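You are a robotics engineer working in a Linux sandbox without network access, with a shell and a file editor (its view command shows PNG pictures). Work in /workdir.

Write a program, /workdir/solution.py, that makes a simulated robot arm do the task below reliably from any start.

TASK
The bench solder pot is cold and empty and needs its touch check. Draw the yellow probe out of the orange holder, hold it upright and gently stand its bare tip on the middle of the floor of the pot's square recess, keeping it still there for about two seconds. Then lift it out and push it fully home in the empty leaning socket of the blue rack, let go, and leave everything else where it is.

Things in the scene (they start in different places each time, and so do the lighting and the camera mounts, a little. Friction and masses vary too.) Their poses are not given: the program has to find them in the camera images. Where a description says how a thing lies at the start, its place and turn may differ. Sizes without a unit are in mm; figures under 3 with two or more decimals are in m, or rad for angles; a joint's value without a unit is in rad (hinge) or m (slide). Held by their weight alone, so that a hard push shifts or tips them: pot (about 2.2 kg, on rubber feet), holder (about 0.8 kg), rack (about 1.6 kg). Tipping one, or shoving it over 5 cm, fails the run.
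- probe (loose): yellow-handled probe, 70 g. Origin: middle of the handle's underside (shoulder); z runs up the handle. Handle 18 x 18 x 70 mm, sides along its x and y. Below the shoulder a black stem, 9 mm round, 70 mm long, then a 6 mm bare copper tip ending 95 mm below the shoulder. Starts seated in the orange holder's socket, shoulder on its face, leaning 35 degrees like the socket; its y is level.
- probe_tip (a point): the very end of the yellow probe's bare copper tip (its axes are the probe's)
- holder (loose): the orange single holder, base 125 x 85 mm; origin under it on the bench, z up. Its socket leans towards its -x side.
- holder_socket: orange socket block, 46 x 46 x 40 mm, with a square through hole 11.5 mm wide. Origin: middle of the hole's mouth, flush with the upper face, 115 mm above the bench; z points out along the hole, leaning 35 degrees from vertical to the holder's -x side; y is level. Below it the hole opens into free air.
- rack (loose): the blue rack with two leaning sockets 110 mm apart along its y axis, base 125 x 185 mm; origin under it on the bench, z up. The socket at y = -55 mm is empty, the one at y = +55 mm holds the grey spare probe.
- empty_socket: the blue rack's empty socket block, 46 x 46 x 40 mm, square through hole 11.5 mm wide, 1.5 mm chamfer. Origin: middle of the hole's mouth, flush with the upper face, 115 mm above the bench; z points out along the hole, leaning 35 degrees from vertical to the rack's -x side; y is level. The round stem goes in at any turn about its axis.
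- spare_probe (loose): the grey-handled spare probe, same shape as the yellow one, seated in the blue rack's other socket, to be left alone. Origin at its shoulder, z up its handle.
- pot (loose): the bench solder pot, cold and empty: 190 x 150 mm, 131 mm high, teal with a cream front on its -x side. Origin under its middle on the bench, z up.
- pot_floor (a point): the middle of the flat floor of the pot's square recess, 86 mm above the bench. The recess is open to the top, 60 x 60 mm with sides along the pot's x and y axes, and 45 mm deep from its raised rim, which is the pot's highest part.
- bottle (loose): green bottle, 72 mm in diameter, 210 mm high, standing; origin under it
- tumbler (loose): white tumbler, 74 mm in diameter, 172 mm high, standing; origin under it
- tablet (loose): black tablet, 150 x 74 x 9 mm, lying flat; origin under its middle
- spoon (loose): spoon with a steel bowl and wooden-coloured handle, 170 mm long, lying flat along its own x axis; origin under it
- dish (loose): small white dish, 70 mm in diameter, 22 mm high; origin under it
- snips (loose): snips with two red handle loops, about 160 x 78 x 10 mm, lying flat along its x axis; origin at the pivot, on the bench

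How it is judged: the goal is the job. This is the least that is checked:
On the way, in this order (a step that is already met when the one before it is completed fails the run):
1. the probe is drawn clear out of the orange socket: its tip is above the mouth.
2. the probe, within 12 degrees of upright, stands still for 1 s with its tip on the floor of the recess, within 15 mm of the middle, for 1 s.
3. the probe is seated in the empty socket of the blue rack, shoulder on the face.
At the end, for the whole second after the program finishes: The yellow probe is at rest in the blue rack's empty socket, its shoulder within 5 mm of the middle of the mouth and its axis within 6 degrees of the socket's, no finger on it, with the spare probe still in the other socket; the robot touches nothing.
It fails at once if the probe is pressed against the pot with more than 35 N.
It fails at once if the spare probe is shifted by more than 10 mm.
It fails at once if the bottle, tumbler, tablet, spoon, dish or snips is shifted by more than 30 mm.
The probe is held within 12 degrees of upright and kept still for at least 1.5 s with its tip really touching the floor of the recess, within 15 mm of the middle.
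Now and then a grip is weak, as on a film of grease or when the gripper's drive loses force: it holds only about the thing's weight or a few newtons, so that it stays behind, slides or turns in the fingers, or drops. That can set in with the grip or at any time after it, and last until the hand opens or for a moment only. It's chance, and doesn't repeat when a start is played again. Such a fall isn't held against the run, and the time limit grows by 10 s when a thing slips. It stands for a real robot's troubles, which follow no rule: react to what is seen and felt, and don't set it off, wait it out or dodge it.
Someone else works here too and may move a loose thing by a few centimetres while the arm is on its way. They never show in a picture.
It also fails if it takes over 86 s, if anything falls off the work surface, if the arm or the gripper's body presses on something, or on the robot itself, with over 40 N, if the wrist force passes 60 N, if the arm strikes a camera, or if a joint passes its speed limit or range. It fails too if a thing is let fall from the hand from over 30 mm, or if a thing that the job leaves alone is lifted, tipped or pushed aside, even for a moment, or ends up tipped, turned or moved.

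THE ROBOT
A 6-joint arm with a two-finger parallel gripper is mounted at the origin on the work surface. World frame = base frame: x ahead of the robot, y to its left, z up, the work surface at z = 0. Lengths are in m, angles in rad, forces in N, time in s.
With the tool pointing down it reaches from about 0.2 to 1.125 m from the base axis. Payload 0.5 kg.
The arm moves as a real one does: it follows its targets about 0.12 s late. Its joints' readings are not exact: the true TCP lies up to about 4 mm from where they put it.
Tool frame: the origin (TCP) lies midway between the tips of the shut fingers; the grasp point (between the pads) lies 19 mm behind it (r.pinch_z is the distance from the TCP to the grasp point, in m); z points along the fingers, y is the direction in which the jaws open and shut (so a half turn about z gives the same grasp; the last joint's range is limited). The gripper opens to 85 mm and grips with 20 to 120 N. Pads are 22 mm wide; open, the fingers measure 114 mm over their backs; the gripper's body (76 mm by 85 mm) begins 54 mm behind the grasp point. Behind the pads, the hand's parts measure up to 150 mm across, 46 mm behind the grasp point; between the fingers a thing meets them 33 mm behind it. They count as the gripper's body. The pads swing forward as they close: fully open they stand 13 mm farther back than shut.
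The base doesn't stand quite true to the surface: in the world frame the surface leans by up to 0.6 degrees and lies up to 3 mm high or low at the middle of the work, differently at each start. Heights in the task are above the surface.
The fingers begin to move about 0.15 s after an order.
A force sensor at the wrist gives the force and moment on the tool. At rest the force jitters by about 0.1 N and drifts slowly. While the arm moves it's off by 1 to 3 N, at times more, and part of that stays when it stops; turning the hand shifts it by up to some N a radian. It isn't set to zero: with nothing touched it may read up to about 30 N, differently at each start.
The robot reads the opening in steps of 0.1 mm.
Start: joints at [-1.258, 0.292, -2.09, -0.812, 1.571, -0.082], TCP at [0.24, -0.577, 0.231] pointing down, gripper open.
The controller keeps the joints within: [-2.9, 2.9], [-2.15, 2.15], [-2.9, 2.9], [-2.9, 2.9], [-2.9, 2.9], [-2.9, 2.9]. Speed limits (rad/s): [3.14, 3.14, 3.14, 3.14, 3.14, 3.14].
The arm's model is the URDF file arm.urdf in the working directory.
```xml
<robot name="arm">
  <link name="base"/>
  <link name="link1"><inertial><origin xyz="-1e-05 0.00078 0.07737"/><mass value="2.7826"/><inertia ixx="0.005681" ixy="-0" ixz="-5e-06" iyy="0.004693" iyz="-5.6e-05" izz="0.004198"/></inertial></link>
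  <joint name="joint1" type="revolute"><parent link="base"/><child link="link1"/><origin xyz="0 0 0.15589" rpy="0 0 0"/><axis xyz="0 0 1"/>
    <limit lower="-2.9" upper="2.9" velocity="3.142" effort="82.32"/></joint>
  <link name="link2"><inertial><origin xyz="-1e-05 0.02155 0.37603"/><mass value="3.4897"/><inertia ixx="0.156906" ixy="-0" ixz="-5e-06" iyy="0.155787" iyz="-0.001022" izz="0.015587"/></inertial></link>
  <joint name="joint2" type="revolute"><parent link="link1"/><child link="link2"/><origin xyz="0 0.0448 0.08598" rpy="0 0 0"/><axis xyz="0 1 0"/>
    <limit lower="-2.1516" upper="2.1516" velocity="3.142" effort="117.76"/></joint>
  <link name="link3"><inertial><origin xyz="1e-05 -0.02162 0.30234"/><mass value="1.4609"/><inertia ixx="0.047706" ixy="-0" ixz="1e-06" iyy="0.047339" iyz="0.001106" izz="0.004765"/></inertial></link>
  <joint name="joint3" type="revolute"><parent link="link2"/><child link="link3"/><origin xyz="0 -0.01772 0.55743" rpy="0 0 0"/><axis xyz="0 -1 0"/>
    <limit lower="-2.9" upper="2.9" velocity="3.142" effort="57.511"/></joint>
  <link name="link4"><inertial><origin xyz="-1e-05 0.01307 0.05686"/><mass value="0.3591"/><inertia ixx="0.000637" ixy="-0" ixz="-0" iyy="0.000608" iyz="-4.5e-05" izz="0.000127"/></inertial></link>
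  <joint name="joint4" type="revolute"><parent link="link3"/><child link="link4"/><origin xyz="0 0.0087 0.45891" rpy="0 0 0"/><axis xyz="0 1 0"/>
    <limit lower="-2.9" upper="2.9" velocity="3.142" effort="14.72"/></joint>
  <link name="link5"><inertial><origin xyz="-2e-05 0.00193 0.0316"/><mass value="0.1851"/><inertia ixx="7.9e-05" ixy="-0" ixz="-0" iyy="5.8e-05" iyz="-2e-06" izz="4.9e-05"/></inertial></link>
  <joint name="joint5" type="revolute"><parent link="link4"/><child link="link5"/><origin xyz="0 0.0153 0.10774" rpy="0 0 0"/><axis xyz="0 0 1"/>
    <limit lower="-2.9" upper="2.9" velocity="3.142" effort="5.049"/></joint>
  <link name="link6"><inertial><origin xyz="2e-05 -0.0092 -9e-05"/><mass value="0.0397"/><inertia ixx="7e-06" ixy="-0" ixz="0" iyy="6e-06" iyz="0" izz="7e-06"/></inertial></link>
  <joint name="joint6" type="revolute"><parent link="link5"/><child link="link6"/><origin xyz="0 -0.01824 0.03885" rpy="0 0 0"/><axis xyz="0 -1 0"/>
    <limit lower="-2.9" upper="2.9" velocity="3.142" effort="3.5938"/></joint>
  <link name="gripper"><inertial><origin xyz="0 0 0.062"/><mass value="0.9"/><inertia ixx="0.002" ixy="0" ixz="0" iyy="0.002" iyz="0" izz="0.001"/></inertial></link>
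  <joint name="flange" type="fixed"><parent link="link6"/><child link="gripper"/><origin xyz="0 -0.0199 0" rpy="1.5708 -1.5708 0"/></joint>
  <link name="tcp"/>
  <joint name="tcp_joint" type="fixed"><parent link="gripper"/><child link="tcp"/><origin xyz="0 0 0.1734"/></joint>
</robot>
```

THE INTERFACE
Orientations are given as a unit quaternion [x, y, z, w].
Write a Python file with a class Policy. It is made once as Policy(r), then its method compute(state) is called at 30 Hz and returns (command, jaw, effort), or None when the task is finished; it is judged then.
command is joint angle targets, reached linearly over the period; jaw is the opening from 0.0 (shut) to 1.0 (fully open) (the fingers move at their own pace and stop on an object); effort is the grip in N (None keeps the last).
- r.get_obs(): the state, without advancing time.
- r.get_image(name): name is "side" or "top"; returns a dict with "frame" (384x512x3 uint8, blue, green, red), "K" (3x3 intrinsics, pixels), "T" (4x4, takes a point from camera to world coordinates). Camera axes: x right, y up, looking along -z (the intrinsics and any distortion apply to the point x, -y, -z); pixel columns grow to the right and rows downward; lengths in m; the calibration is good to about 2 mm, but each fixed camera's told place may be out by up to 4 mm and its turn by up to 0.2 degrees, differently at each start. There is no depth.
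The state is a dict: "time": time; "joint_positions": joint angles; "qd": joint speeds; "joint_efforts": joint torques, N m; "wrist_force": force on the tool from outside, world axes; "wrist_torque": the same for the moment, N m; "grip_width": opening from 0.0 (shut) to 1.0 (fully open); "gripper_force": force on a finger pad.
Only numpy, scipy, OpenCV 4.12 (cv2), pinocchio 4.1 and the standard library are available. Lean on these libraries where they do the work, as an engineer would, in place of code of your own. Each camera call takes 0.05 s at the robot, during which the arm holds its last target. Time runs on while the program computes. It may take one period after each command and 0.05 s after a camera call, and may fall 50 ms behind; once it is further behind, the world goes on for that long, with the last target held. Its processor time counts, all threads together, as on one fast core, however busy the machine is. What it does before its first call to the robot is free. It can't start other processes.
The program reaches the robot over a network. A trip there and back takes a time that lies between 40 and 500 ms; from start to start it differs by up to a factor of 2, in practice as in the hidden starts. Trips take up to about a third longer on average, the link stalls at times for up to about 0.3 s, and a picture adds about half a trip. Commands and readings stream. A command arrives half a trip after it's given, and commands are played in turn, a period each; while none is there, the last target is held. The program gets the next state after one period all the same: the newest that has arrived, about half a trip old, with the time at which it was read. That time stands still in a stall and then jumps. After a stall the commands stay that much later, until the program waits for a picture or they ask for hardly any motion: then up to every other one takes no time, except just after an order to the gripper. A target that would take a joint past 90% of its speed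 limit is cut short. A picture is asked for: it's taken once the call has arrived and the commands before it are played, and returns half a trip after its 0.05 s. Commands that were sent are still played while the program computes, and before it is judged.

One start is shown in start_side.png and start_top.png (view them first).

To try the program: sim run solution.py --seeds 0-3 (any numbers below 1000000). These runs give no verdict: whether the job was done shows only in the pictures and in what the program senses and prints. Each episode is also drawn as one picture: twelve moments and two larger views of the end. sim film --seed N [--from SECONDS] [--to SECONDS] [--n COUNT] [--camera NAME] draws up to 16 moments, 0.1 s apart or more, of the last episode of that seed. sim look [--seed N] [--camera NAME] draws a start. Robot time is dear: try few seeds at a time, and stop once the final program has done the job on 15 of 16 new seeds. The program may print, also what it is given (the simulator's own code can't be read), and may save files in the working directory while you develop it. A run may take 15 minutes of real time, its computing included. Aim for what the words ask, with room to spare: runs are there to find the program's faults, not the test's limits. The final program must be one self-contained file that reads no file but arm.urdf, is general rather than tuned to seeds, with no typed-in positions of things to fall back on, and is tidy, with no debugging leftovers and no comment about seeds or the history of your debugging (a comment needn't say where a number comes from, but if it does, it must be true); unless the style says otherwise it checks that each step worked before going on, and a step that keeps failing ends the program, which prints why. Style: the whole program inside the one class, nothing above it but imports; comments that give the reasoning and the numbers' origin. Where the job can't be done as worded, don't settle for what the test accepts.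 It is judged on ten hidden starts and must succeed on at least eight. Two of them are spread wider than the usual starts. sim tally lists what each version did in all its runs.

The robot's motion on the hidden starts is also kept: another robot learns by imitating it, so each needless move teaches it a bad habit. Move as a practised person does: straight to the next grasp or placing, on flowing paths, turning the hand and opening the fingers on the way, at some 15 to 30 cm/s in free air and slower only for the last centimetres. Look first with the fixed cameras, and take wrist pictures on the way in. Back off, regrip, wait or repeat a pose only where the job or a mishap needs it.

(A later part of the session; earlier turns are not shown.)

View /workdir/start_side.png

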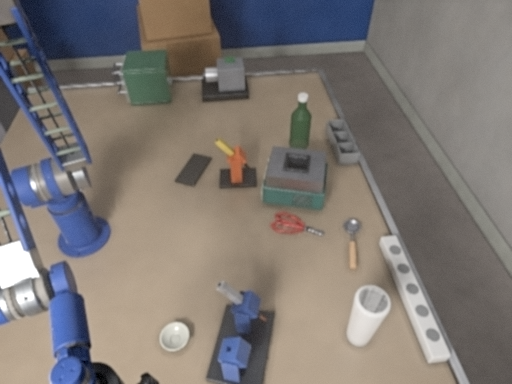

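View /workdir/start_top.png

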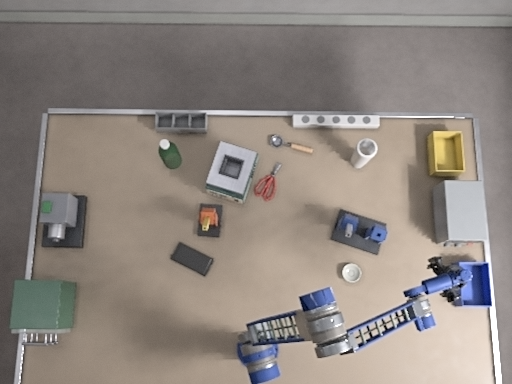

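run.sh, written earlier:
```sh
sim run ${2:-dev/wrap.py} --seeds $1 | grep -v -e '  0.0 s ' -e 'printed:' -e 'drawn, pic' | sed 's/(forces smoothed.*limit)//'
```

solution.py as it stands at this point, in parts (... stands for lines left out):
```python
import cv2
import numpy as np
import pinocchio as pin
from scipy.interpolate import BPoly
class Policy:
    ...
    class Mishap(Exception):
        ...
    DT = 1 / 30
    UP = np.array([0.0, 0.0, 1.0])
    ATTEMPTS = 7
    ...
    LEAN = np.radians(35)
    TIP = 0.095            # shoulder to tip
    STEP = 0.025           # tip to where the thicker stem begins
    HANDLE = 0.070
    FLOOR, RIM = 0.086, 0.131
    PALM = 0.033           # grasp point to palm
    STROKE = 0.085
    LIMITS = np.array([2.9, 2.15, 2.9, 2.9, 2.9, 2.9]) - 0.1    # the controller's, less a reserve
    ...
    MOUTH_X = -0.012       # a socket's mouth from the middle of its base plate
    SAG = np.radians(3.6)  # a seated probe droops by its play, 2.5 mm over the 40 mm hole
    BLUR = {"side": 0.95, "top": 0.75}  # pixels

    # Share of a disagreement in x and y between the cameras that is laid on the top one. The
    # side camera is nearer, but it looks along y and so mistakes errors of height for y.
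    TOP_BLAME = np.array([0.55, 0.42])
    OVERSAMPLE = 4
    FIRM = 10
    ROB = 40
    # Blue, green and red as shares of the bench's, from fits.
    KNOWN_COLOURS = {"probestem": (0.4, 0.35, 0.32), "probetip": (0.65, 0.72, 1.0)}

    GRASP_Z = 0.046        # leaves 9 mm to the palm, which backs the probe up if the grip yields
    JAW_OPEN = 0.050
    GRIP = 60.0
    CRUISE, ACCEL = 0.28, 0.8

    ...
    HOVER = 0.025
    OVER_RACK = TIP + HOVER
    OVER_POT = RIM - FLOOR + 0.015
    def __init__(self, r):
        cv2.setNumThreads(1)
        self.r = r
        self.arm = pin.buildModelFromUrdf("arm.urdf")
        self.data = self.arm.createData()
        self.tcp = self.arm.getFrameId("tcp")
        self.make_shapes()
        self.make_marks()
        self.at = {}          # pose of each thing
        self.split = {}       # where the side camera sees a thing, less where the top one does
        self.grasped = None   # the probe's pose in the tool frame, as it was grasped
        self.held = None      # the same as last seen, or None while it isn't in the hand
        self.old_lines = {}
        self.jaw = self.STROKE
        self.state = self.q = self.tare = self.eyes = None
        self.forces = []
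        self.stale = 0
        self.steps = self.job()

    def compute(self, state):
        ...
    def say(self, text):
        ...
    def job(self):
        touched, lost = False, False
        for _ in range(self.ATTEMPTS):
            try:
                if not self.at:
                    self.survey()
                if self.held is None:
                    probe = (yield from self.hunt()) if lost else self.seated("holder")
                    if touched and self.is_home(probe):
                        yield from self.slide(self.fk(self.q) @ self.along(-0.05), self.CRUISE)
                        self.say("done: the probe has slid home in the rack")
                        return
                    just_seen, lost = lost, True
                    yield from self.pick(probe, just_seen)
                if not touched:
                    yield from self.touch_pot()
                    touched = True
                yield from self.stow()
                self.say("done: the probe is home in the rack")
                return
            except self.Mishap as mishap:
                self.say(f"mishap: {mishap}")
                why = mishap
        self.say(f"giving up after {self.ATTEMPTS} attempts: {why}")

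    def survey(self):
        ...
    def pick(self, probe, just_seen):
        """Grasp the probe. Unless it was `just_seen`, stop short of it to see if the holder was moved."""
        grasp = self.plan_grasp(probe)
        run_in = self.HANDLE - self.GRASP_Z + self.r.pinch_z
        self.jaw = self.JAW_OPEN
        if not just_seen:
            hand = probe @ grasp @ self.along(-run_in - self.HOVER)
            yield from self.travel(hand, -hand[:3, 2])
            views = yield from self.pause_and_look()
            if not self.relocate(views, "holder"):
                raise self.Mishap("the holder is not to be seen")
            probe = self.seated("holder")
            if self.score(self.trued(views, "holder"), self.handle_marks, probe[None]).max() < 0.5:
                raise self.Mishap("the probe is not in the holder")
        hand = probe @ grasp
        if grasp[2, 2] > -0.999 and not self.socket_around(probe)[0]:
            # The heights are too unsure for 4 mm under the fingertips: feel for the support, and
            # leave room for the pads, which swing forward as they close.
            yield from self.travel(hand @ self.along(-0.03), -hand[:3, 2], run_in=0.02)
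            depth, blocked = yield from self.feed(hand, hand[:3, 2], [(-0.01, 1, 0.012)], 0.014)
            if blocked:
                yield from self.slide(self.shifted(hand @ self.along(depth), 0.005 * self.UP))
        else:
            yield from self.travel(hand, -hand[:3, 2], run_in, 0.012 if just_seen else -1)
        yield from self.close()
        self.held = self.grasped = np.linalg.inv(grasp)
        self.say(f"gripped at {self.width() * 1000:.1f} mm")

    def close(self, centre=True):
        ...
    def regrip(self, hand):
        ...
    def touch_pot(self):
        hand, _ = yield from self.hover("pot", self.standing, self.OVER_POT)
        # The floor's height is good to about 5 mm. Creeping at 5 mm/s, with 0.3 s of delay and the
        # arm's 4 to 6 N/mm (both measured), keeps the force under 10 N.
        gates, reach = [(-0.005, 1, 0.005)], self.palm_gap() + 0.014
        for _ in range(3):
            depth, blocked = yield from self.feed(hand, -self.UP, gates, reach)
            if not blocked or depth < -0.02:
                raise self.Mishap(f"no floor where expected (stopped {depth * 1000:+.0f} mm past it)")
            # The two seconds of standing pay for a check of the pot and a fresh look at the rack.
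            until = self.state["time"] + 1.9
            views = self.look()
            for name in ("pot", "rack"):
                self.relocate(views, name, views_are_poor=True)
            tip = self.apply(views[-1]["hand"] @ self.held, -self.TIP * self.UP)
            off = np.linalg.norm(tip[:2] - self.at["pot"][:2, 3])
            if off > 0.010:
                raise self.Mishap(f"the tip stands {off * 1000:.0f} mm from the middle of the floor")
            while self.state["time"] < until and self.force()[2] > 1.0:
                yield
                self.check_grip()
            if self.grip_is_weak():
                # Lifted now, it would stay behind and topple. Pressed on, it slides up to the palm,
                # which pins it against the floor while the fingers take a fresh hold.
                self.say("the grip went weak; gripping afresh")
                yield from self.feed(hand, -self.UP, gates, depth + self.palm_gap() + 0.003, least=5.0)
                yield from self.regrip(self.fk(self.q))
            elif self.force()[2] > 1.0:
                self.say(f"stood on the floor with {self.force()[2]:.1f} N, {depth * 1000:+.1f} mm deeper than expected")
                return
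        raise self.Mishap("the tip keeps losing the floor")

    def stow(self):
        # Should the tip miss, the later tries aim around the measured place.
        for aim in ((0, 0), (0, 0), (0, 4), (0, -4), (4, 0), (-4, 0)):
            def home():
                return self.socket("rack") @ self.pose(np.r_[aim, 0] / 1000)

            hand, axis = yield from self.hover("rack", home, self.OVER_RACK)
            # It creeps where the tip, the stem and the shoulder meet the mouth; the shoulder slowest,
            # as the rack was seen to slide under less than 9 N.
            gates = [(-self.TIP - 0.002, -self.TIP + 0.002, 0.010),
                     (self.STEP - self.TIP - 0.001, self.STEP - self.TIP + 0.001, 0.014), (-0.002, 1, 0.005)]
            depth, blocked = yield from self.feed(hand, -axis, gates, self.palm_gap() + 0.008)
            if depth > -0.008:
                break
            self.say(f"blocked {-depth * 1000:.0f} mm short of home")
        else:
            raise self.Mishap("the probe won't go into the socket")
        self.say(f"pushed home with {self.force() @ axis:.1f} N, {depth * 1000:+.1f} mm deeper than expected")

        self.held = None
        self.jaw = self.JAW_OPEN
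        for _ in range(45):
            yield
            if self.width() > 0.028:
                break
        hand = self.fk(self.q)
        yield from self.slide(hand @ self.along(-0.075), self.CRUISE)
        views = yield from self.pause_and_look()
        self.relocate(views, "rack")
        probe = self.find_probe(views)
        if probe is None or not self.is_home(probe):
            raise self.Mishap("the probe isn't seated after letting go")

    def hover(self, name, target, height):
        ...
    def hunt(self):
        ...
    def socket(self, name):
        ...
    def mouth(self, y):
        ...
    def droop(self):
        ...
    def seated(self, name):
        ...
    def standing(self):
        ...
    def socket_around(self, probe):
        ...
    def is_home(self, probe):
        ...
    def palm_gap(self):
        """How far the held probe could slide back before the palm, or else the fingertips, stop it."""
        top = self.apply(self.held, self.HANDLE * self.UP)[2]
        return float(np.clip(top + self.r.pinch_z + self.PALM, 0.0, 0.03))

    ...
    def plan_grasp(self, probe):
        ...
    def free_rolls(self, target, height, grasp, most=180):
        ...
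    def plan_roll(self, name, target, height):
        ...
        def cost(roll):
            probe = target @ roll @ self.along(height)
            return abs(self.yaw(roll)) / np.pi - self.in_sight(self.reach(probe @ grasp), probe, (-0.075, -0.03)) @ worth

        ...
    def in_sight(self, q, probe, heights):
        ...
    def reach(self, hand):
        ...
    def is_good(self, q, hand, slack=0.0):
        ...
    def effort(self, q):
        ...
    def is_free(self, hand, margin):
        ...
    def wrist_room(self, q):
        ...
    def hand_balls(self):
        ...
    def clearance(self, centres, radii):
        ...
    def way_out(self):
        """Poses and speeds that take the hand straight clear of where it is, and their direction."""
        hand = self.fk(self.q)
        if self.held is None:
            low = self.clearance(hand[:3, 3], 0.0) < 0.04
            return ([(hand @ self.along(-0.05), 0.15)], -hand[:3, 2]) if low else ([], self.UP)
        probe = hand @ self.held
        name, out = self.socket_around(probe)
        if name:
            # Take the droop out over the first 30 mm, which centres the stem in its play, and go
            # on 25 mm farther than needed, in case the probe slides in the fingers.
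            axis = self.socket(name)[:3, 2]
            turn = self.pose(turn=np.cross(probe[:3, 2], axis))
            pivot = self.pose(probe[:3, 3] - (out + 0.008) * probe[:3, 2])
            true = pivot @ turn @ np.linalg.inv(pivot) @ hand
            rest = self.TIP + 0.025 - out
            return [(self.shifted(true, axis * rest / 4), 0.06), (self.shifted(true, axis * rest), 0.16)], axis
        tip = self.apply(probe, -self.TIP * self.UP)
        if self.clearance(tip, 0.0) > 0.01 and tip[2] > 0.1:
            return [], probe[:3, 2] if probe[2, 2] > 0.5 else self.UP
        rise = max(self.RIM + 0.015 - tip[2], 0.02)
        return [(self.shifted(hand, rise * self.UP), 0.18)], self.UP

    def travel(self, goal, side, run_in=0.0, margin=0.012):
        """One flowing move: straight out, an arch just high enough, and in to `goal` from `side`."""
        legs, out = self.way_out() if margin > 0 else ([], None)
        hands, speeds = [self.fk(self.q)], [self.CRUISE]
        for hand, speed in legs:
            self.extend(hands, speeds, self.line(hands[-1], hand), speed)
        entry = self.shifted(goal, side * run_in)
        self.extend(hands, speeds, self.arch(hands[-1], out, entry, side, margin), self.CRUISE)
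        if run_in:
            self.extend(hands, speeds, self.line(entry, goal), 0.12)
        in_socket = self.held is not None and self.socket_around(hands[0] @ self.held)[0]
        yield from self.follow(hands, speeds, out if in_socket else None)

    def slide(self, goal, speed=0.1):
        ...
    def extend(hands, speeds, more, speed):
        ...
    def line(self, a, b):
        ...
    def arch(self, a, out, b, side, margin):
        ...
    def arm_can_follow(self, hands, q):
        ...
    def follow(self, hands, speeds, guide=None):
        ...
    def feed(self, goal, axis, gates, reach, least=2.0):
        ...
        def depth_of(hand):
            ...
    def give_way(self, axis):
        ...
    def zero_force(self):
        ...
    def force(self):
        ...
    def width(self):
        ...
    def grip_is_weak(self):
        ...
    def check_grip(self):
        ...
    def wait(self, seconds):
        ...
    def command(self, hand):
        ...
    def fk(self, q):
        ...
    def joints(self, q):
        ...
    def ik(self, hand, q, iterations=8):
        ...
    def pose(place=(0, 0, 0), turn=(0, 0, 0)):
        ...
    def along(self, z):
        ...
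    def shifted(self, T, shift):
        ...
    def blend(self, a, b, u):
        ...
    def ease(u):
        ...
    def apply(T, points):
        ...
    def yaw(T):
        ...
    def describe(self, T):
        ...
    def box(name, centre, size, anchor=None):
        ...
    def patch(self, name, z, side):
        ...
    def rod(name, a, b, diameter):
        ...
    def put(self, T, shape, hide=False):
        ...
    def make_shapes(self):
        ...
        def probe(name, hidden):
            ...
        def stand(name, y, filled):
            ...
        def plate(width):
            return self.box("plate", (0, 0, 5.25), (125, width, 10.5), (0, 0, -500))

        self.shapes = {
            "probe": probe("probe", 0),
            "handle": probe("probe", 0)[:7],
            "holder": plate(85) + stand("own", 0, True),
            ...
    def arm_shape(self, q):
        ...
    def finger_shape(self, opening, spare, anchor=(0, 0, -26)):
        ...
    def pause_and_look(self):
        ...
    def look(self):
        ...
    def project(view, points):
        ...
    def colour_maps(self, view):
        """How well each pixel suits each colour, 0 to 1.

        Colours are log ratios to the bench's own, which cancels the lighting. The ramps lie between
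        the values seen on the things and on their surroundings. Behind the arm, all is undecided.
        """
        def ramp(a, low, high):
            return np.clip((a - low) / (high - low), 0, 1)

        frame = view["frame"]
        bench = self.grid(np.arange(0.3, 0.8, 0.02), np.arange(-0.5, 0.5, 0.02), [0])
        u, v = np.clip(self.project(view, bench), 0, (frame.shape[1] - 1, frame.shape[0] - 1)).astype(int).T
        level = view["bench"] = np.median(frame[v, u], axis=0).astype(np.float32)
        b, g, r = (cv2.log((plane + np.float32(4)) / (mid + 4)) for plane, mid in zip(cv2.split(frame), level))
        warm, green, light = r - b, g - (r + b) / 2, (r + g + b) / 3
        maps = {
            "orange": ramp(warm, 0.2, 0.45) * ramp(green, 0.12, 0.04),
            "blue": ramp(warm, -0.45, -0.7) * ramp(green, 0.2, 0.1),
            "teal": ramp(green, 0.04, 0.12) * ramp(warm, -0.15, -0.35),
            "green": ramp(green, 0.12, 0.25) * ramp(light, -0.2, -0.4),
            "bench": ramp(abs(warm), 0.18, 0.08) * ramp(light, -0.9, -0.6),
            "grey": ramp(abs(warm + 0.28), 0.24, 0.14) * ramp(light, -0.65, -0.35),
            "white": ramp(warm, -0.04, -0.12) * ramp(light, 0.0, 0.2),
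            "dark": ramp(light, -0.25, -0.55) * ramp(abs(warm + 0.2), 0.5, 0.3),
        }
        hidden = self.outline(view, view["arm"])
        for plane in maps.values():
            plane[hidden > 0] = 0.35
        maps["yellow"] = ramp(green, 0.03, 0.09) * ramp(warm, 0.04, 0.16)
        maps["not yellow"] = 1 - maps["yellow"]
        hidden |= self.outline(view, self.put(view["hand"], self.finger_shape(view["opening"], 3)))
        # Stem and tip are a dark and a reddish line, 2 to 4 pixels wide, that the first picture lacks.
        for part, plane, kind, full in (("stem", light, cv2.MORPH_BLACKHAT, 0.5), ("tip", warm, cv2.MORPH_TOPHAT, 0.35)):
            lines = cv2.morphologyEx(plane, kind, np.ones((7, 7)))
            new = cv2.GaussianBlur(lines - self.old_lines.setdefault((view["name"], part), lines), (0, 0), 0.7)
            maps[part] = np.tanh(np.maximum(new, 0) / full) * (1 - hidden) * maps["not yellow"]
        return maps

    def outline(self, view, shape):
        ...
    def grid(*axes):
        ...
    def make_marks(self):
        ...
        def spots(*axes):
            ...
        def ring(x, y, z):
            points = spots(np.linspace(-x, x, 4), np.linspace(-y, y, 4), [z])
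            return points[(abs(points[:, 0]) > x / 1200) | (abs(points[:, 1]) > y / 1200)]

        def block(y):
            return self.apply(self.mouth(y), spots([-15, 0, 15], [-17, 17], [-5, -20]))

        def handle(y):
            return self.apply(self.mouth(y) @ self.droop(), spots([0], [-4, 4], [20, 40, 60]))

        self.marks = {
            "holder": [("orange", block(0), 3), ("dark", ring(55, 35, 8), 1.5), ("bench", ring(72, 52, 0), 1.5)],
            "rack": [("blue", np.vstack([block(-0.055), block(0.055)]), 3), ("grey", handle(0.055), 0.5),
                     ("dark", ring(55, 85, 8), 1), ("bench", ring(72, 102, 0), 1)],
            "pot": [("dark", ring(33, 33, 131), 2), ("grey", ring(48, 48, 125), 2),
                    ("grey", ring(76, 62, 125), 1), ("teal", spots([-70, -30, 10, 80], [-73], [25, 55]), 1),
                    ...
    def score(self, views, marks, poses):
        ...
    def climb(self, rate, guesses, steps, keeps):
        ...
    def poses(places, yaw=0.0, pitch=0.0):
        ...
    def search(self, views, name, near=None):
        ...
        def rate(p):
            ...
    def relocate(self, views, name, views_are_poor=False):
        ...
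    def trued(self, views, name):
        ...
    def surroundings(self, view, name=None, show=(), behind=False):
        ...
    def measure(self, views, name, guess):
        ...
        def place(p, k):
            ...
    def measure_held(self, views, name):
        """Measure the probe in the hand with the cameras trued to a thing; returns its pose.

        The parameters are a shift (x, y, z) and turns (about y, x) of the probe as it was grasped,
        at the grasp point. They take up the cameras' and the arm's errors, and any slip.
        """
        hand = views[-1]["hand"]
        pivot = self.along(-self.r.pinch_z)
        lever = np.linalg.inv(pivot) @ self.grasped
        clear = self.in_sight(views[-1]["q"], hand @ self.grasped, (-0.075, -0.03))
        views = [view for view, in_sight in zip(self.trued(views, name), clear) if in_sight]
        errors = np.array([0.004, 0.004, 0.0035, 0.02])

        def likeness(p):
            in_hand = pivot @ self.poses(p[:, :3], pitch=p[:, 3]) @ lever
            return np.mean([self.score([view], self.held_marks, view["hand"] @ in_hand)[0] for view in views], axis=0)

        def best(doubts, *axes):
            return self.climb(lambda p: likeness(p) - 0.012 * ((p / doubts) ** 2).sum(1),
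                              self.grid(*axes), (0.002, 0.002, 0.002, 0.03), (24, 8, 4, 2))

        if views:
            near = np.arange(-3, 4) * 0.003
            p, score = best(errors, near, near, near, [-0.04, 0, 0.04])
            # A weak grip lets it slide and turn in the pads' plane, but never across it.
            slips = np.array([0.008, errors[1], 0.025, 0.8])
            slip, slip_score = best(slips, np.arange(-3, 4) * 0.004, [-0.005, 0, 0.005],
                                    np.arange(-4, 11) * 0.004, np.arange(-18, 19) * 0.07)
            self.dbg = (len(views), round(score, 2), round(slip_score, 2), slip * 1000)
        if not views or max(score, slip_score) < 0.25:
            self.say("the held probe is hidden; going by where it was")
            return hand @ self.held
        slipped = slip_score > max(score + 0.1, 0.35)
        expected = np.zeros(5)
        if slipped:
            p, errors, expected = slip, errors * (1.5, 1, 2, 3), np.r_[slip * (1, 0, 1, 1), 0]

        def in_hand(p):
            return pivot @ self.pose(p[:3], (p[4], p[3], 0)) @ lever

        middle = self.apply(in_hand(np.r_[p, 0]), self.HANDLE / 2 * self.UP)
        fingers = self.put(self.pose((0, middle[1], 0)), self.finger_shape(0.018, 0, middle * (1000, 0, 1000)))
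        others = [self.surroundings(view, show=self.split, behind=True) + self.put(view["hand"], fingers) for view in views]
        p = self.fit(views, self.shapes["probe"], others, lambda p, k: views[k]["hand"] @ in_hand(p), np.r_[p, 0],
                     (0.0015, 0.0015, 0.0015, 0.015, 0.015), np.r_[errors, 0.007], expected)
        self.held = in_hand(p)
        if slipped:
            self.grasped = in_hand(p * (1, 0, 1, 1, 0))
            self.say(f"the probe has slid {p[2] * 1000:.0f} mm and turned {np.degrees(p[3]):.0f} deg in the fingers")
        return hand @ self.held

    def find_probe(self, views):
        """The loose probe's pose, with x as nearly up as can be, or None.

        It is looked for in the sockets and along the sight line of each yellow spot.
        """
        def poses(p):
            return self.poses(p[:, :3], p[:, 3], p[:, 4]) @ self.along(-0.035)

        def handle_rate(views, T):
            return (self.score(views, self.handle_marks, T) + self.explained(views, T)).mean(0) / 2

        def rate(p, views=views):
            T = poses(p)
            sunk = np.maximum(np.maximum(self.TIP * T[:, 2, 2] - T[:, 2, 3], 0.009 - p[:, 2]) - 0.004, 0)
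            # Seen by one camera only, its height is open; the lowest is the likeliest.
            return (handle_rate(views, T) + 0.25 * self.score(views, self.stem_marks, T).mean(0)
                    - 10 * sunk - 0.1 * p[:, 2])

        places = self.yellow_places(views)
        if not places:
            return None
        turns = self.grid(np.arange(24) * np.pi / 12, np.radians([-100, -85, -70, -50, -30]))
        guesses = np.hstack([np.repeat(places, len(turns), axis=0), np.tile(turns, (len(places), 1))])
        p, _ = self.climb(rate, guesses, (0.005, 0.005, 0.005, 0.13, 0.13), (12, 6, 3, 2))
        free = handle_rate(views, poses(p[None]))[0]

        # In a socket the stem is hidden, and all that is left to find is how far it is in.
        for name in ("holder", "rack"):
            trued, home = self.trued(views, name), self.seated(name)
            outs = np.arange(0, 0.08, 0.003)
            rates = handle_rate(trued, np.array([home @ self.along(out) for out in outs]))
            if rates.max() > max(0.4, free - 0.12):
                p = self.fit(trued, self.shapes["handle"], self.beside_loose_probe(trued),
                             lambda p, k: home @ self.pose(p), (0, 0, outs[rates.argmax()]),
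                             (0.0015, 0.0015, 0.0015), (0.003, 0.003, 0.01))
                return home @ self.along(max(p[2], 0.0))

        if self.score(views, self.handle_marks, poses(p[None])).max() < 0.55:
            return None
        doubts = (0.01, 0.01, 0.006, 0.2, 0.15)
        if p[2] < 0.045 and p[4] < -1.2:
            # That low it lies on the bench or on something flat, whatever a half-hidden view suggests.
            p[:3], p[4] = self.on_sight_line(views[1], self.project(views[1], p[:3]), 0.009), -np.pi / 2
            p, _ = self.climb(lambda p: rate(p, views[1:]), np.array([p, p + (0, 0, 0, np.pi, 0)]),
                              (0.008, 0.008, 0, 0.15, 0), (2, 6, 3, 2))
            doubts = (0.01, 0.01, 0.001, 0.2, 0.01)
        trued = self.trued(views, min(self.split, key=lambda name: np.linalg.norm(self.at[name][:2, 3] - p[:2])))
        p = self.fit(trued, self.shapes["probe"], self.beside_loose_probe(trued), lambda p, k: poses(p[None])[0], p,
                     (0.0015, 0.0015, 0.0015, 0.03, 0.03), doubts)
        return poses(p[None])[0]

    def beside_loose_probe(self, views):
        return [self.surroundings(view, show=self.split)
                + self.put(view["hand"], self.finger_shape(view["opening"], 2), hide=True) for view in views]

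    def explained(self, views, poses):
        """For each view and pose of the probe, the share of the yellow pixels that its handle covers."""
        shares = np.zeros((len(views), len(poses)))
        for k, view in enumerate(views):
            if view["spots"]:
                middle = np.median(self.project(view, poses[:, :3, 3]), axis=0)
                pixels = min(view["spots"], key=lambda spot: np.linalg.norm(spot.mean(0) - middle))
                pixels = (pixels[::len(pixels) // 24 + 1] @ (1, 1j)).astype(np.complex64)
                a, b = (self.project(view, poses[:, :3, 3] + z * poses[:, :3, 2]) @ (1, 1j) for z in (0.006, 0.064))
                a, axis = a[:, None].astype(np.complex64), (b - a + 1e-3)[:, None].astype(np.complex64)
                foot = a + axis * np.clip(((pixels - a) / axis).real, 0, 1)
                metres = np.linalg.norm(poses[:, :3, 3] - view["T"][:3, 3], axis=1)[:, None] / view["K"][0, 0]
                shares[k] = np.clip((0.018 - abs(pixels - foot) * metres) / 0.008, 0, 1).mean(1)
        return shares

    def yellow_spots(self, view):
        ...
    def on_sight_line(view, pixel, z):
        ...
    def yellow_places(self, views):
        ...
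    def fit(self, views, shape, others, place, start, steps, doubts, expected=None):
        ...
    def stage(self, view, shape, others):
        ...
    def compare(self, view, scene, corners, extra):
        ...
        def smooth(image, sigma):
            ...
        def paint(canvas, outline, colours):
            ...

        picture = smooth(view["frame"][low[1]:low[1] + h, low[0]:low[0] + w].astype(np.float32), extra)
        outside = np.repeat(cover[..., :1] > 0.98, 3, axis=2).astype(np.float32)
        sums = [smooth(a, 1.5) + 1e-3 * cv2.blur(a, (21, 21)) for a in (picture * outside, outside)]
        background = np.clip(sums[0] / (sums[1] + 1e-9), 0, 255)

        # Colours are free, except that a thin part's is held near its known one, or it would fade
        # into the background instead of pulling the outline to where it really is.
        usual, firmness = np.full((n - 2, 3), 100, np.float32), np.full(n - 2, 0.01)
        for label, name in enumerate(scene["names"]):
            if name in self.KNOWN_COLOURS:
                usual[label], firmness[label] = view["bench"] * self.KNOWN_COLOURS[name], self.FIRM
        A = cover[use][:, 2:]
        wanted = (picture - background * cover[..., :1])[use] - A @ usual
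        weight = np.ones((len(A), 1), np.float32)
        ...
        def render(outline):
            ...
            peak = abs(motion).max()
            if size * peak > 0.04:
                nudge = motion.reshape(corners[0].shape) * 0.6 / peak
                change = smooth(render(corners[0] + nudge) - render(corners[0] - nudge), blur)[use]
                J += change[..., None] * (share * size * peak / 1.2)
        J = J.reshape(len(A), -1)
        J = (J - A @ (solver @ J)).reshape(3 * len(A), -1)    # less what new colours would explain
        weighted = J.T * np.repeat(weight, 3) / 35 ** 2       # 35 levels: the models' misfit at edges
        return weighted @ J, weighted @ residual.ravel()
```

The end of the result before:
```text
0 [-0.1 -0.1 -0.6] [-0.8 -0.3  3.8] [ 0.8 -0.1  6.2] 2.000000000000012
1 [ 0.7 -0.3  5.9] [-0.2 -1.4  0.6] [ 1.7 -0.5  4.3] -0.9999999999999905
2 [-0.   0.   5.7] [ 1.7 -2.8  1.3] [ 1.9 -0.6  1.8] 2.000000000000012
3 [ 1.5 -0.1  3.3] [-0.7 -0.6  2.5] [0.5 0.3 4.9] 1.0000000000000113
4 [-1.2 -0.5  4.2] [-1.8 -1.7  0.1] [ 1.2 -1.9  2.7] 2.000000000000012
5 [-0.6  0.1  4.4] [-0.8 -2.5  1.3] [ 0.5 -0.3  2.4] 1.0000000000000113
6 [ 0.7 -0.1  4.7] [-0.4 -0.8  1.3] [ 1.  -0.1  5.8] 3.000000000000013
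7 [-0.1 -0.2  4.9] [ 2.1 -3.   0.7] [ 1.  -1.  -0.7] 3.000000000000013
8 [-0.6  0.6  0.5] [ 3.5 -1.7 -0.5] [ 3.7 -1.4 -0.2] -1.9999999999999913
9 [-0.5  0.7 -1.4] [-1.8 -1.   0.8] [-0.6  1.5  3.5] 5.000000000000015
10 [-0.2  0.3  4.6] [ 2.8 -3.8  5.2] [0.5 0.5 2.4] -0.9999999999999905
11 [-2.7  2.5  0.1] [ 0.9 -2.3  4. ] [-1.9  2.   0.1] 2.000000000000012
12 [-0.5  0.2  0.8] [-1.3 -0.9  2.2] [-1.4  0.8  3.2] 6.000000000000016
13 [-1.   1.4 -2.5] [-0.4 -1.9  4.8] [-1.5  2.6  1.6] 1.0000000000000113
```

```bash
cd /workdir && python - <<'E'
import pickle,glob
for f in sorted(glob.glob('logs/r*.pkl')):
    l,p,s=pickle.load(open(f,'rb'))
    print(f[-12:],[t for _,t in s if 'deeper' in t or 'blocked' in t])
E
```

```text
90933203.pkl ['stood on the floor with 13.8 N, 0.6 deg from upright, 4.8 mm from the middle, -8.5 mm deeper than expected', 'pushed home with 8.1 N, +0.0 mm deeper than expected']
82018368.pkl ['stood on the floor with 7.5 N, 1.5 deg from upright, 2.9 mm from the middle, +14.6 mm deeper than expected', 'pushed home with 6.5 N, -1.9 mm deeper than expected']
85387704.pkl ['stood on the floor with 6.8 N, 0.4 deg from upright, 6.1 mm from the middle, -4.8 mm deeper than expected', 'pushed home with 8.1 N, +0.7 mm deeper than expected']
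13787596.pkl ['stood on the floor with 5.9 N, 1.7 deg from upright, 4.8 mm from the middle, +13.9 mm deeper than expected', 'blocked 95 mm short of home', 'pushed home with 6.3 N, +2.2 mm deeper than expected']
35285713.pkl ['stood on the floor with 5.8 N, 1.8 deg from upright, 4.3 mm from the middle, +22.6 mm deeper than expected']
94423446.pkl ['stood on the floor with 7.3 N, -0.1 mm deeper than expected', 'pushed home with 5.9 N, +2.1 mm deeper than expected']
95473745.pkl ['stood on the floor with 7.2 N, +0.4 mm deeper than expected', 'pushed home with 5.7 N, +1.6 mm deeper than expected']
25500259.pkl ['stood on the floor with 7.0 N, -1.9 mm deeper than expected', 'pushed home with 6.9 N, -1.6 mm deeper than expected']
28176184.pkl ['stood on the floor with 8.2 N, -0.8 mm deeper than expected', 'pushed home with 6.5 N, +2.3 mm deeper than expected']
82180658.pkl []
25454044.pkl ['stood on the floor with 9.3 N, +0.5 mm deeper than expected', 'blocked 94 mm short of home']
57059158.pkl ['stood on the floor with 6.6 N, -2.0 mm deeper than expected', 'pushed home with 7.5 N, +2.9 mm deeper than expected']
49869403.pkl []
92138179.pkl ['stood on the floor with 6.3 N, +0.4 mm deeper than expected', 'pushed home with 6.6 N, +0.2 mm deeper than expected']
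```

```bash
cd /workdir && cp solution.py dev/solution_before_cleanup.py && python - <<'E'
exec(open('dev/ed.py').read())
between('''            if rates.max() > max(0.4, free - 0.12):''','''        if self.score(views, self.handle_marks, poses(p[None])).max() < 0.55''',
'''            if rates.max() > max(0.4, free - 0.12):
                # The handle's ends are blurred over some 6 mm, so a smaller gap can't be told from none.
                out = outs[rates.argmax()]
                return home @ self.along(out if out > 0.01 else 0.0)

''')
rep('''            "handle": probe("probe", 0)[:7],\n''','')
between('''        p = self.fit(trued, self.shapes["probe"], self.beside_loose_probe''','''    def explained''',
'''        others = [self.surroundings(view, show=self.split)
                  + self.put(view["hand"], self.finger_shape(view["opening"], 2), hide=True) for view in trued]
        p = self.fit(trued, self.shapes["probe"], others, lambda p, k: poses(p[None])[0], p,
                     (0.0015, 0.0015, 0.0015, 0.03, 0.03), doubts)
        return poses(p[None])[0]

''')
rep('''            self.dbg = (len(views), round(score, 2), round(slip_score, 2), slip * 1000)\n''','')
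rep('''    OVERSAMPLE = 4
    FIRM = 10
    ROB = 40
    # Blue, green and red as shares of the bench's, from fits.
''','''    OVERSAMPLE = 4         # models are drawn this much finer than the pictures
    # Blue, green and red as shares of the bench's, judged by eye from pictures.
''')
rep('''        # into the background instead of pulling the outline to where it really is.
''','''        # into the background instead of pulling the outline to where it really is. The known colour
        # weighs as much as 10 pixels.
''')
rep('self.FIRM','10'); rep('self.ROB','40')
rep('''        weighted = J.T * np.repeat(weight, 3) / 35 ** 2       # 35 levels: the models' misfit at edges''',
'''        weighted = J.T * np.repeat(weight, 3) / 35 ** 2       # allows 35 grey levels of misfit at edges''')
rep('[(-0.01, 1, 0.012)], 0.014)','[(-0.008, 1, 0.007)], 0.014)')
rep('''            # as the rack was seen to slide under less than 9 N.''','''            # as some 4 N sideways (measured) make the rack slide.''')
rep('''self.palm_gap() + 0.008)
            if depth > -0.008:''','''self.palm_gap() + 0.008, least=3.0)
            if depth > -0.006:    # twice the 3 mm that the measured depth is good to''')
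rep('''                        yield from self.slide(self.fk(self.q) @ self.along(-0.05), self.CRUISE)
''','''                        for hand, speed in self.way_out()[0]:
                            yield from self.slide(hand, speed)
''')
rep('''run_in, 0.012 if just_seen else -1)''','''run_in, in_front=not just_seen)''')
rep('''    def travel(self, goal, side, run_in=0.0, margin=0.012):
        """One flowing move: straight out, an arch just high enough, and in to `goal` from `side`."""
        legs, out = self.way_out() if margin > 0 else ([], None)
''','''    def travel(self, goal, side, run_in=0.0, in_front=False):
        """One flowing move: straight out, an arch just high enough, and in to `goal` from `side`.

        The last `run_in` is straight. A hand that is already `in_front` of the goal only sidesteps.
        """
        legs, out = ([], None) if in_front else self.way_out()
        margin = -np.inf if in_front else 0.012
''')
rep('''            # Take the droop out over the first 30 mm, which centres the stem in its play, and go
            # on 25 mm farther than needed, in case the probe slides in the fingers.''',
'''            # Take the droop out over the first quarter, so that the stem doesn't jam in its hole,
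            # and go on 25 mm farther than needed, in case the probe slides in the fingers.''')
rep('''"""How far the held probe could slide back before the palm, or else the fingertips, stop it."""''',
'''"""How far the held probe could slide back before the palm stops it."""''')
rep('''        def handle(y):
            return self.apply(self.mouth(y) @ self.droop(), spots([0], [-4, 4], [20, 40, 60]))

''','''        spare = self.apply(self.mouth(0.055) @ self.droop(), spots([0], [-4, 4], [20, 40, 60]))
''')
rep('handle(0.055), 0.5','spare, 0.5')
rep('''                self.say(f"stood on the floor with {self.force()[2]:.1f} N, {depth * 1000:+.1f} mm deeper than expected")''',
'''                self.say(f"stood on the floor with {self.force()[2]:.1f} N, "
                         f"{depth * 1000:+.1f} mm deeper than expected")''')
rep('''            return abs(self.yaw(roll)) / np.pi - self.in_sight(self.reach(probe @ grasp), probe, (-0.075, -0.03)) @ worth''',
'''            clear = self.in_sight(self.reach(probe @ grasp), probe, (-0.075, -0.03))
            return abs(self.yaw(roll)) / np.pi - clear @ worth''')
rep('''        for part, plane, kind, full in (("stem", light, cv2.MORPH_BLACKHAT, 0.5), ("tip", warm, cv2.MORPH_TOPHAT, 0.35)):''',
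'''        for part, plane, kind, full in (("stem", light, cv2.MORPH_BLACKHAT, 0.5),
                                        ("tip", warm, cv2.MORPH_TOPHAT, 0.35)):''')
rep('''        others = [self.surroundings(view, show=self.split, behind=True) + self.put(view["hand"], fingers) for view in views]''',
'''        others = [self.surroundings(view, show=self.split, behind=True) + self.put(view["hand"], fingers)
                  for view in views]''')
rep('''        self.old_lines = {}
''','''        self.old_lines = {}   # thin lines in the first pictures, which the drawn stem can't be
''')
rep('''        self.state = self.q = self.tare = self.eyes = None
        self.forces = []
        self.stale = 0
''','''        self.state = self.q = self.tare = self.eyes = None
        self.forces = []      # the last few readings
        self.stale = 0        # periods since the link last brought a new state
''')
save()
E
awk 'length>120{print FILENAME": "FNR}' solution.py; python -m pyflakes solution.py 2>&1 | head
cat > dev/weak.py.in <<'E'
    legs=0; ticks=0; phase=0; seen=''
    def follow(s,*a):
        if s.held is not None: s.legs+=1; s.ticks=0
        yield from super().follow(*a)
    def feed(s,*a,**k):
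        if s.held is not None: s.legs+=1; s.ticks=0
        return (yield from super().feed(*a,**k))
    def hook(s,out):
        s.ticks+=1
        if s.phase==0 and s.legs==LEG and s.ticks>=SEC*30: s.phase=1; s.say('(test: loosen)')
        if s.phase==1:
            if s.jaw>.02: s.phase=2; return out
            if s.ticks%15==0: print('   pad',round(s.state['gripper_force'],1),round(s.width()*1000,1))
            return out[0],JAW/85,out[2]
        return out
E
mk(){ (cat dev/wrap.py; sed "s/LEG/$1/;s/SEC/$2/;s/JAW/$3/" dev/weak.py.in) > dev/weak.py; }
mk 2 0.0 17.6; sh dev/run.sh 20 dev/weak.py
```

```text
seed 20: ran (25.96 s, 0.73 s of it while the program computed)
  peaks : {'wrist_N': 8.0, 'joint_speed': 0.4}; upsets: ['pot was moved 26 mm at 8.7 s']
      5.3 s  gripped at 17.2 mm
      8.5 s  the pot is now at [534.9 -93.2   0. ] mm, turned 1.3 deg
      8.5 s  over the pot: tip off by [ 24.1 -16.3   0.8] mm, 0.2 deg
      8.5 s  (test: loosen)
       pad 23.4 17.7
       pad 19.7 17.7
       pad 19.7 17.7
       pad 19.7 17.7
       pad 19.9 17.7
       pad 20.5 17.7
       pad 20.5 17.7
       pad 20.5 17.7
     14.1 s  stood on the floor with 6.3 N, -0.1 mm deeper than expected
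       pad 20.0 17.7
       pad 19.5 17.7
       pad 19.6 17.7
       pad 19.6 17.7
       pad 19.6 17.7
     16.6 s  over the rack: tip off by [-1.3 -4.5  3. ] mm, 0.5 deg
       pad 19.6 17.7
       pad 19.6 17.7
       pad 19.6 17.7
       pad 19.6 17.7
       pad 19.6 17.7
       pad 19.7 17.7
       pad 19.8 17.7
       pad 19.9 17.7
       pad 19.7 17.7
       pad 20.7 17.7
     22.4 s  pushed home with 8.1 N, -0.1 mm deeper than expected
     23.6 s  done: the probe is home in the rack
    /workdir/logs/r1799216731829153.pkl
1 run
```

```bash
cd /workdir && cat > dev/mkweak.sh <<'E'
(cat dev/wrap.py; sed "s/LEG/$1/;s/SEC/$2/;s/JAW/$3/" dev/weak.py.in) > dev/weak.py
E
sh dev/mkweak.sh 2 0.3 17.95; sh dev/run.sh 21 dev/weak.py
```

```text
seed 21: ran (65.7 s, 0.86 s of it while the program computed)
  peaks : {'wrist_N': 2.43, 'joint_speed': 0.36}
      7.1 s  gripped at 17.2 mm
     10.3 s  over the pot: tip off by [2.1 2.3 3.9] mm, 1.2 deg
     11.3 s  (test: loosen)
       pad 58.4 17.2
       pad 0.0 18.0
       pad 0.0 18.0
       pad 0.0 18.0
       pad 0.0 18.0
       pad 0.0 18.0
       pad 0.0 18.0
       pad 0.0 18.0
       pad 0.0 18.0
       pad 0.0 18.0
       pad 0.0 18.0
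       pad 0.0 18.0
     17.2 s  mishap: no floor where expected (stopped +20 mm past it)
       pad 0.0 18.0
     18.2 s  the held probe is hidden; going by where it was
     18.2 s  over the pot: tip off by [-0.3 -0.3 -0.7] mm, 0.1 deg
       pad 0.0 18.0
       pad 0.0 18.0
       pad 0.0 18.0
       pad 0.0 18.0
       pad 0.0 18.0
       pad 0.0 18.0
       pad 0.0 18.0
       pad 0.0 18.0
       pad 0.0 18.0
       pad 0.0 18.0
       pad 0.0 18.0
       pad 0.0 18.0
     25.0 s  mishap: no floor where expected (stopped +20 mm past it)
       pad 0.0 18.0
     26.0 s  the held probe is hidden; going by where it was
     26.0 s  over the pot: tip off by [-0.5  0.3 -0.8] mm, 0.1 deg
       pad 0.0 18.0
       pad 0.0 18.0
       pad 0.0 18.0
       pad 0.0 18.0
       pad 0.0 18.0
       pad 0.0 18.0
       pad 0.0 18.0
       pad 0.0 18.0
       pad 0.0 18.0
       pad 0.0 18.0
       pad 0.0 18.0
       pad 0.0 18.0
     32.8 s  mishap: no floor where expected (stopped +20 mm past it)
       pad 0.0 18.0
     33.7 s  the held probe is hidden; going by where it was
     33.7 s  over the pot: tip off by [-0.6  0.2 -0.8] mm, 0.1 deg
       pad 0.0 18.0
       pad 0.0 18.0
       pad 0.0 18.0
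       pad 0.0 18.0
       pad 0.0 18.0
       pad 0.0 18.0
       pad 0.0 18.0
       pad 0.0 18.0
       pad 0.0 18.0
       pad 0.0 18.0
       pad 0.0 18.0
       pad 0.0 18.0
     40.5 s  mishap: no floor where expected (stopped +20 mm past it)
       pad 0.0 18.0
     41.5 s  the held probe is hidden; going by where it was
     41.5 s  over the pot: tip off by [-0.4 -0.3 -0.8] mm, 0.1 deg
       pad 0.0 18.0
       pad 0.0 18.0
       pad 0.0 18.0
       pad 0.0 18.0
       pad 0.0 18.0
       pad 0.0 18.0
       pad 0.0 18.0
       pad 0.0 18.0
       pad 0.0 18.0
       pad 0.0 18.0
       pad 0.0 18.0
       pad 0.0 18.0
     48.3 s  mishap: no floor where expected (stopped +20 mm past it)
       pad 0.0 18.0
     49.2 s  the held probe is hidden; going by where it was
     49.2 s  over the pot: tip off by [-0.5  0.1 -0.7] mm, 0.1 deg
       pad 0.0 18.0
       pad 0.0 18.0
       pad 0.0 18.0
       pad 0.0 18.0
       pad 0.0 18.0
       pad 0.0 18.0
       pad 0.0 18.0
       pad 0.0 18.0
       pad 0.0 18.0
       pad 0.0 18.0
       pad 0.0 18.0
       pad 0.0 18.0
     56.1 s  mishap: no floor where expected (stopped +20 mm past it)
       pad 0.0 18.0
     57.0 s  the held probe is hidden; going by where it was
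     57.0 s  over the pot: tip off by [-0.3  0.2 -0.6] mm, 0.1 deg
       pad 0.0 18.0
       pad 0.0 18.0
       pad 0.0 18.0
       pad 0.0 18.0
       pad 0.0 18.0
       pad 0.0 18.0
       pad 0.0 18.0
       pad 0.0 18.0
       pad 0.0 18.0
       pad 0.0 18.0
       pad 0.0 18.0
       pad 0.0 18.0
       pad 0.0 18.0
     64.1 s  mishap: no floor where expected (stopped +20 mm past it)
     64.1 s  giving up after 7 attempts: no floor where expected (stopped +20 mm past it)
    /workdir/logs/r1799216805443011.pkl
1 run
```

```bash
cd /workdir && sim film --seed 21 --from 11 --to 15 --n 8; sed -i 's/            if s.jaw>.02: s.phase=2; return out/            s.zero=getattr(s,"zero",0)+1 if s.state["gripper_force"]<.05 else 0\n            if s.jaw>.02 or s.zero>8: s.phase=2; return out/; s/ticks%15/ticks%30/' dev/weak.py.in; ls -t pics | head -3
```

```text
picture: /workdir/pics/part_1_21.png
part_1_21.png
film_31_21.png
film_30_20.png
```

View /workdir/pics/part_1_21.png

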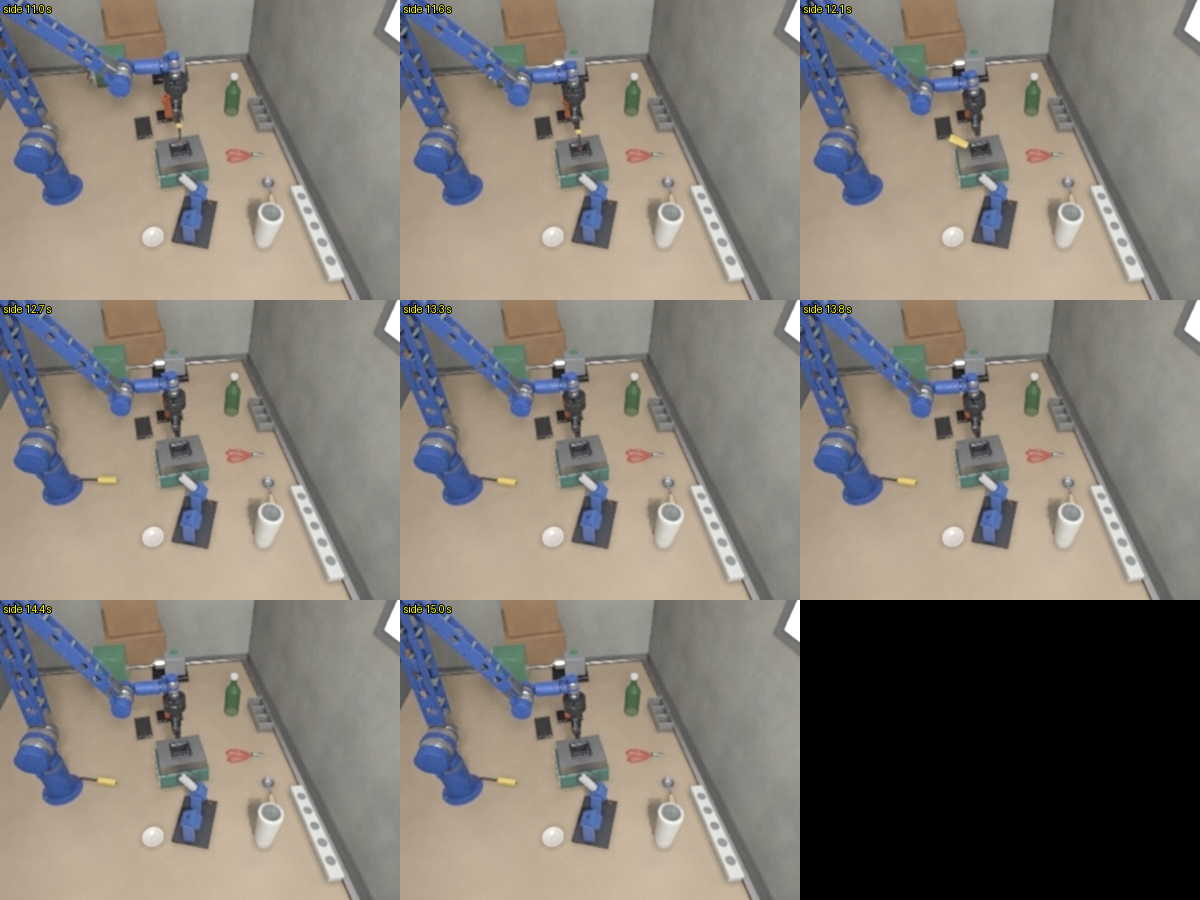

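```bash
cd /workdir && python - <<'E'
exec(open('dev/ed.py').read())
rep('''            self.say("the held probe is hidden; going by where it was")
''','''            if self.state["gripper_force"] < 0.1:    # too little even to carry its 0.7 N
                self.held = None
                raise self.Mishap("the probe is neither seen nor felt in the hand")
            self.say("the held probe is hidden; going by where it was")
''')
save()
E
sh dev/mkweak.sh 2 0.3 17.89; sh dev/run.sh 21 dev/weak.py; sh dev/mkweak.sh 1 0.0 17.92; sh dev/run.sh 22 dev/weak.py
```

```text
seed 21: ran (51.27 s, 1.72 s of it while the program computed)
  peaks : {'wrist_N': 17.6, 'joint_speed': 0.41}
      7.1 s  gripped at 17.2 mm
     10.3 s  over the pot: tip off by [2.  2.  3.4] mm, 0.9 deg
     11.3 s  (test: loosen)
       pad 1.5 17.9
       pad 2.0 17.9
       pad 2.0 17.9
     14.8 s  the grip went weak; gripping afresh
       pad 1.9 17.9
       pad 2.0 17.9
       pad 2.0 17.9
     19.8 s  mishap: the fingers closed to 0 mm
     20.5 s  probe found at [572.6 -48.5   7.3] mm, turned 45.0 deg
     25.5 s  gripped at 16.1 mm
     28.1 s  over the pot: tip off by [-7.9  1.   4.9] mm, 0.9 deg
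     32.4 s  stood on the floor with 7.2 N, -4.7 mm deeper than expected
     34.6 s  over the rack: tip off by [-0.4  0.8 -1.8] mm, 1.4 deg
     36.4 s  blocked 96 mm short of home
     37.1 s  over the rack: tip off by [-0.9 -2.7 -0.3] mm, 0.5 deg
     39.1 s  blocked 94 mm short of home
     39.9 s  over the rack: tip off by [-0.1 -1.6  1.6] mm, 0.4 deg
     42.0 s  blocked 95 mm short of home
     42.8 s  over the rack: tip off by [-1.3 -1.7  2.6] mm, 0.5 deg
     48.0 s  pushed home with 7.9 N, -2.4 mm deeper than expected
     49.3 s  done: the probe is home in the rack
    /workdir/logs/r1799216902402369.pkl
1 run
seed 22: ran (27.47 s, 0.67 s of it while the program computed)
  peaks : {'wrist_N': 8.57, 'joint_speed': 0.37}
      5.6 s  gripped at 17.2 mm
      5.6 s  (test: loosen)
      7.8 s  mishap: the grip went weak; the probe was put back and gripped afresh
     11.1 s  over the pot: tip off by [-0.2 -0.2  0.4] mm, 0.6 deg
     15.9 s  stood on the floor with 6.6 N, -1.7 mm deeper than expected
     18.3 s  over the rack: tip off by [-0.4  0.6 -0.6] mm, 0.5 deg
     24.2 s  pushed home with 9.1 N, +1.0 mm deeper than expected
     25.5 s  done: the probe is home in the rack
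    /workdir/logs/r1799216937137245.pkl
1 run
```

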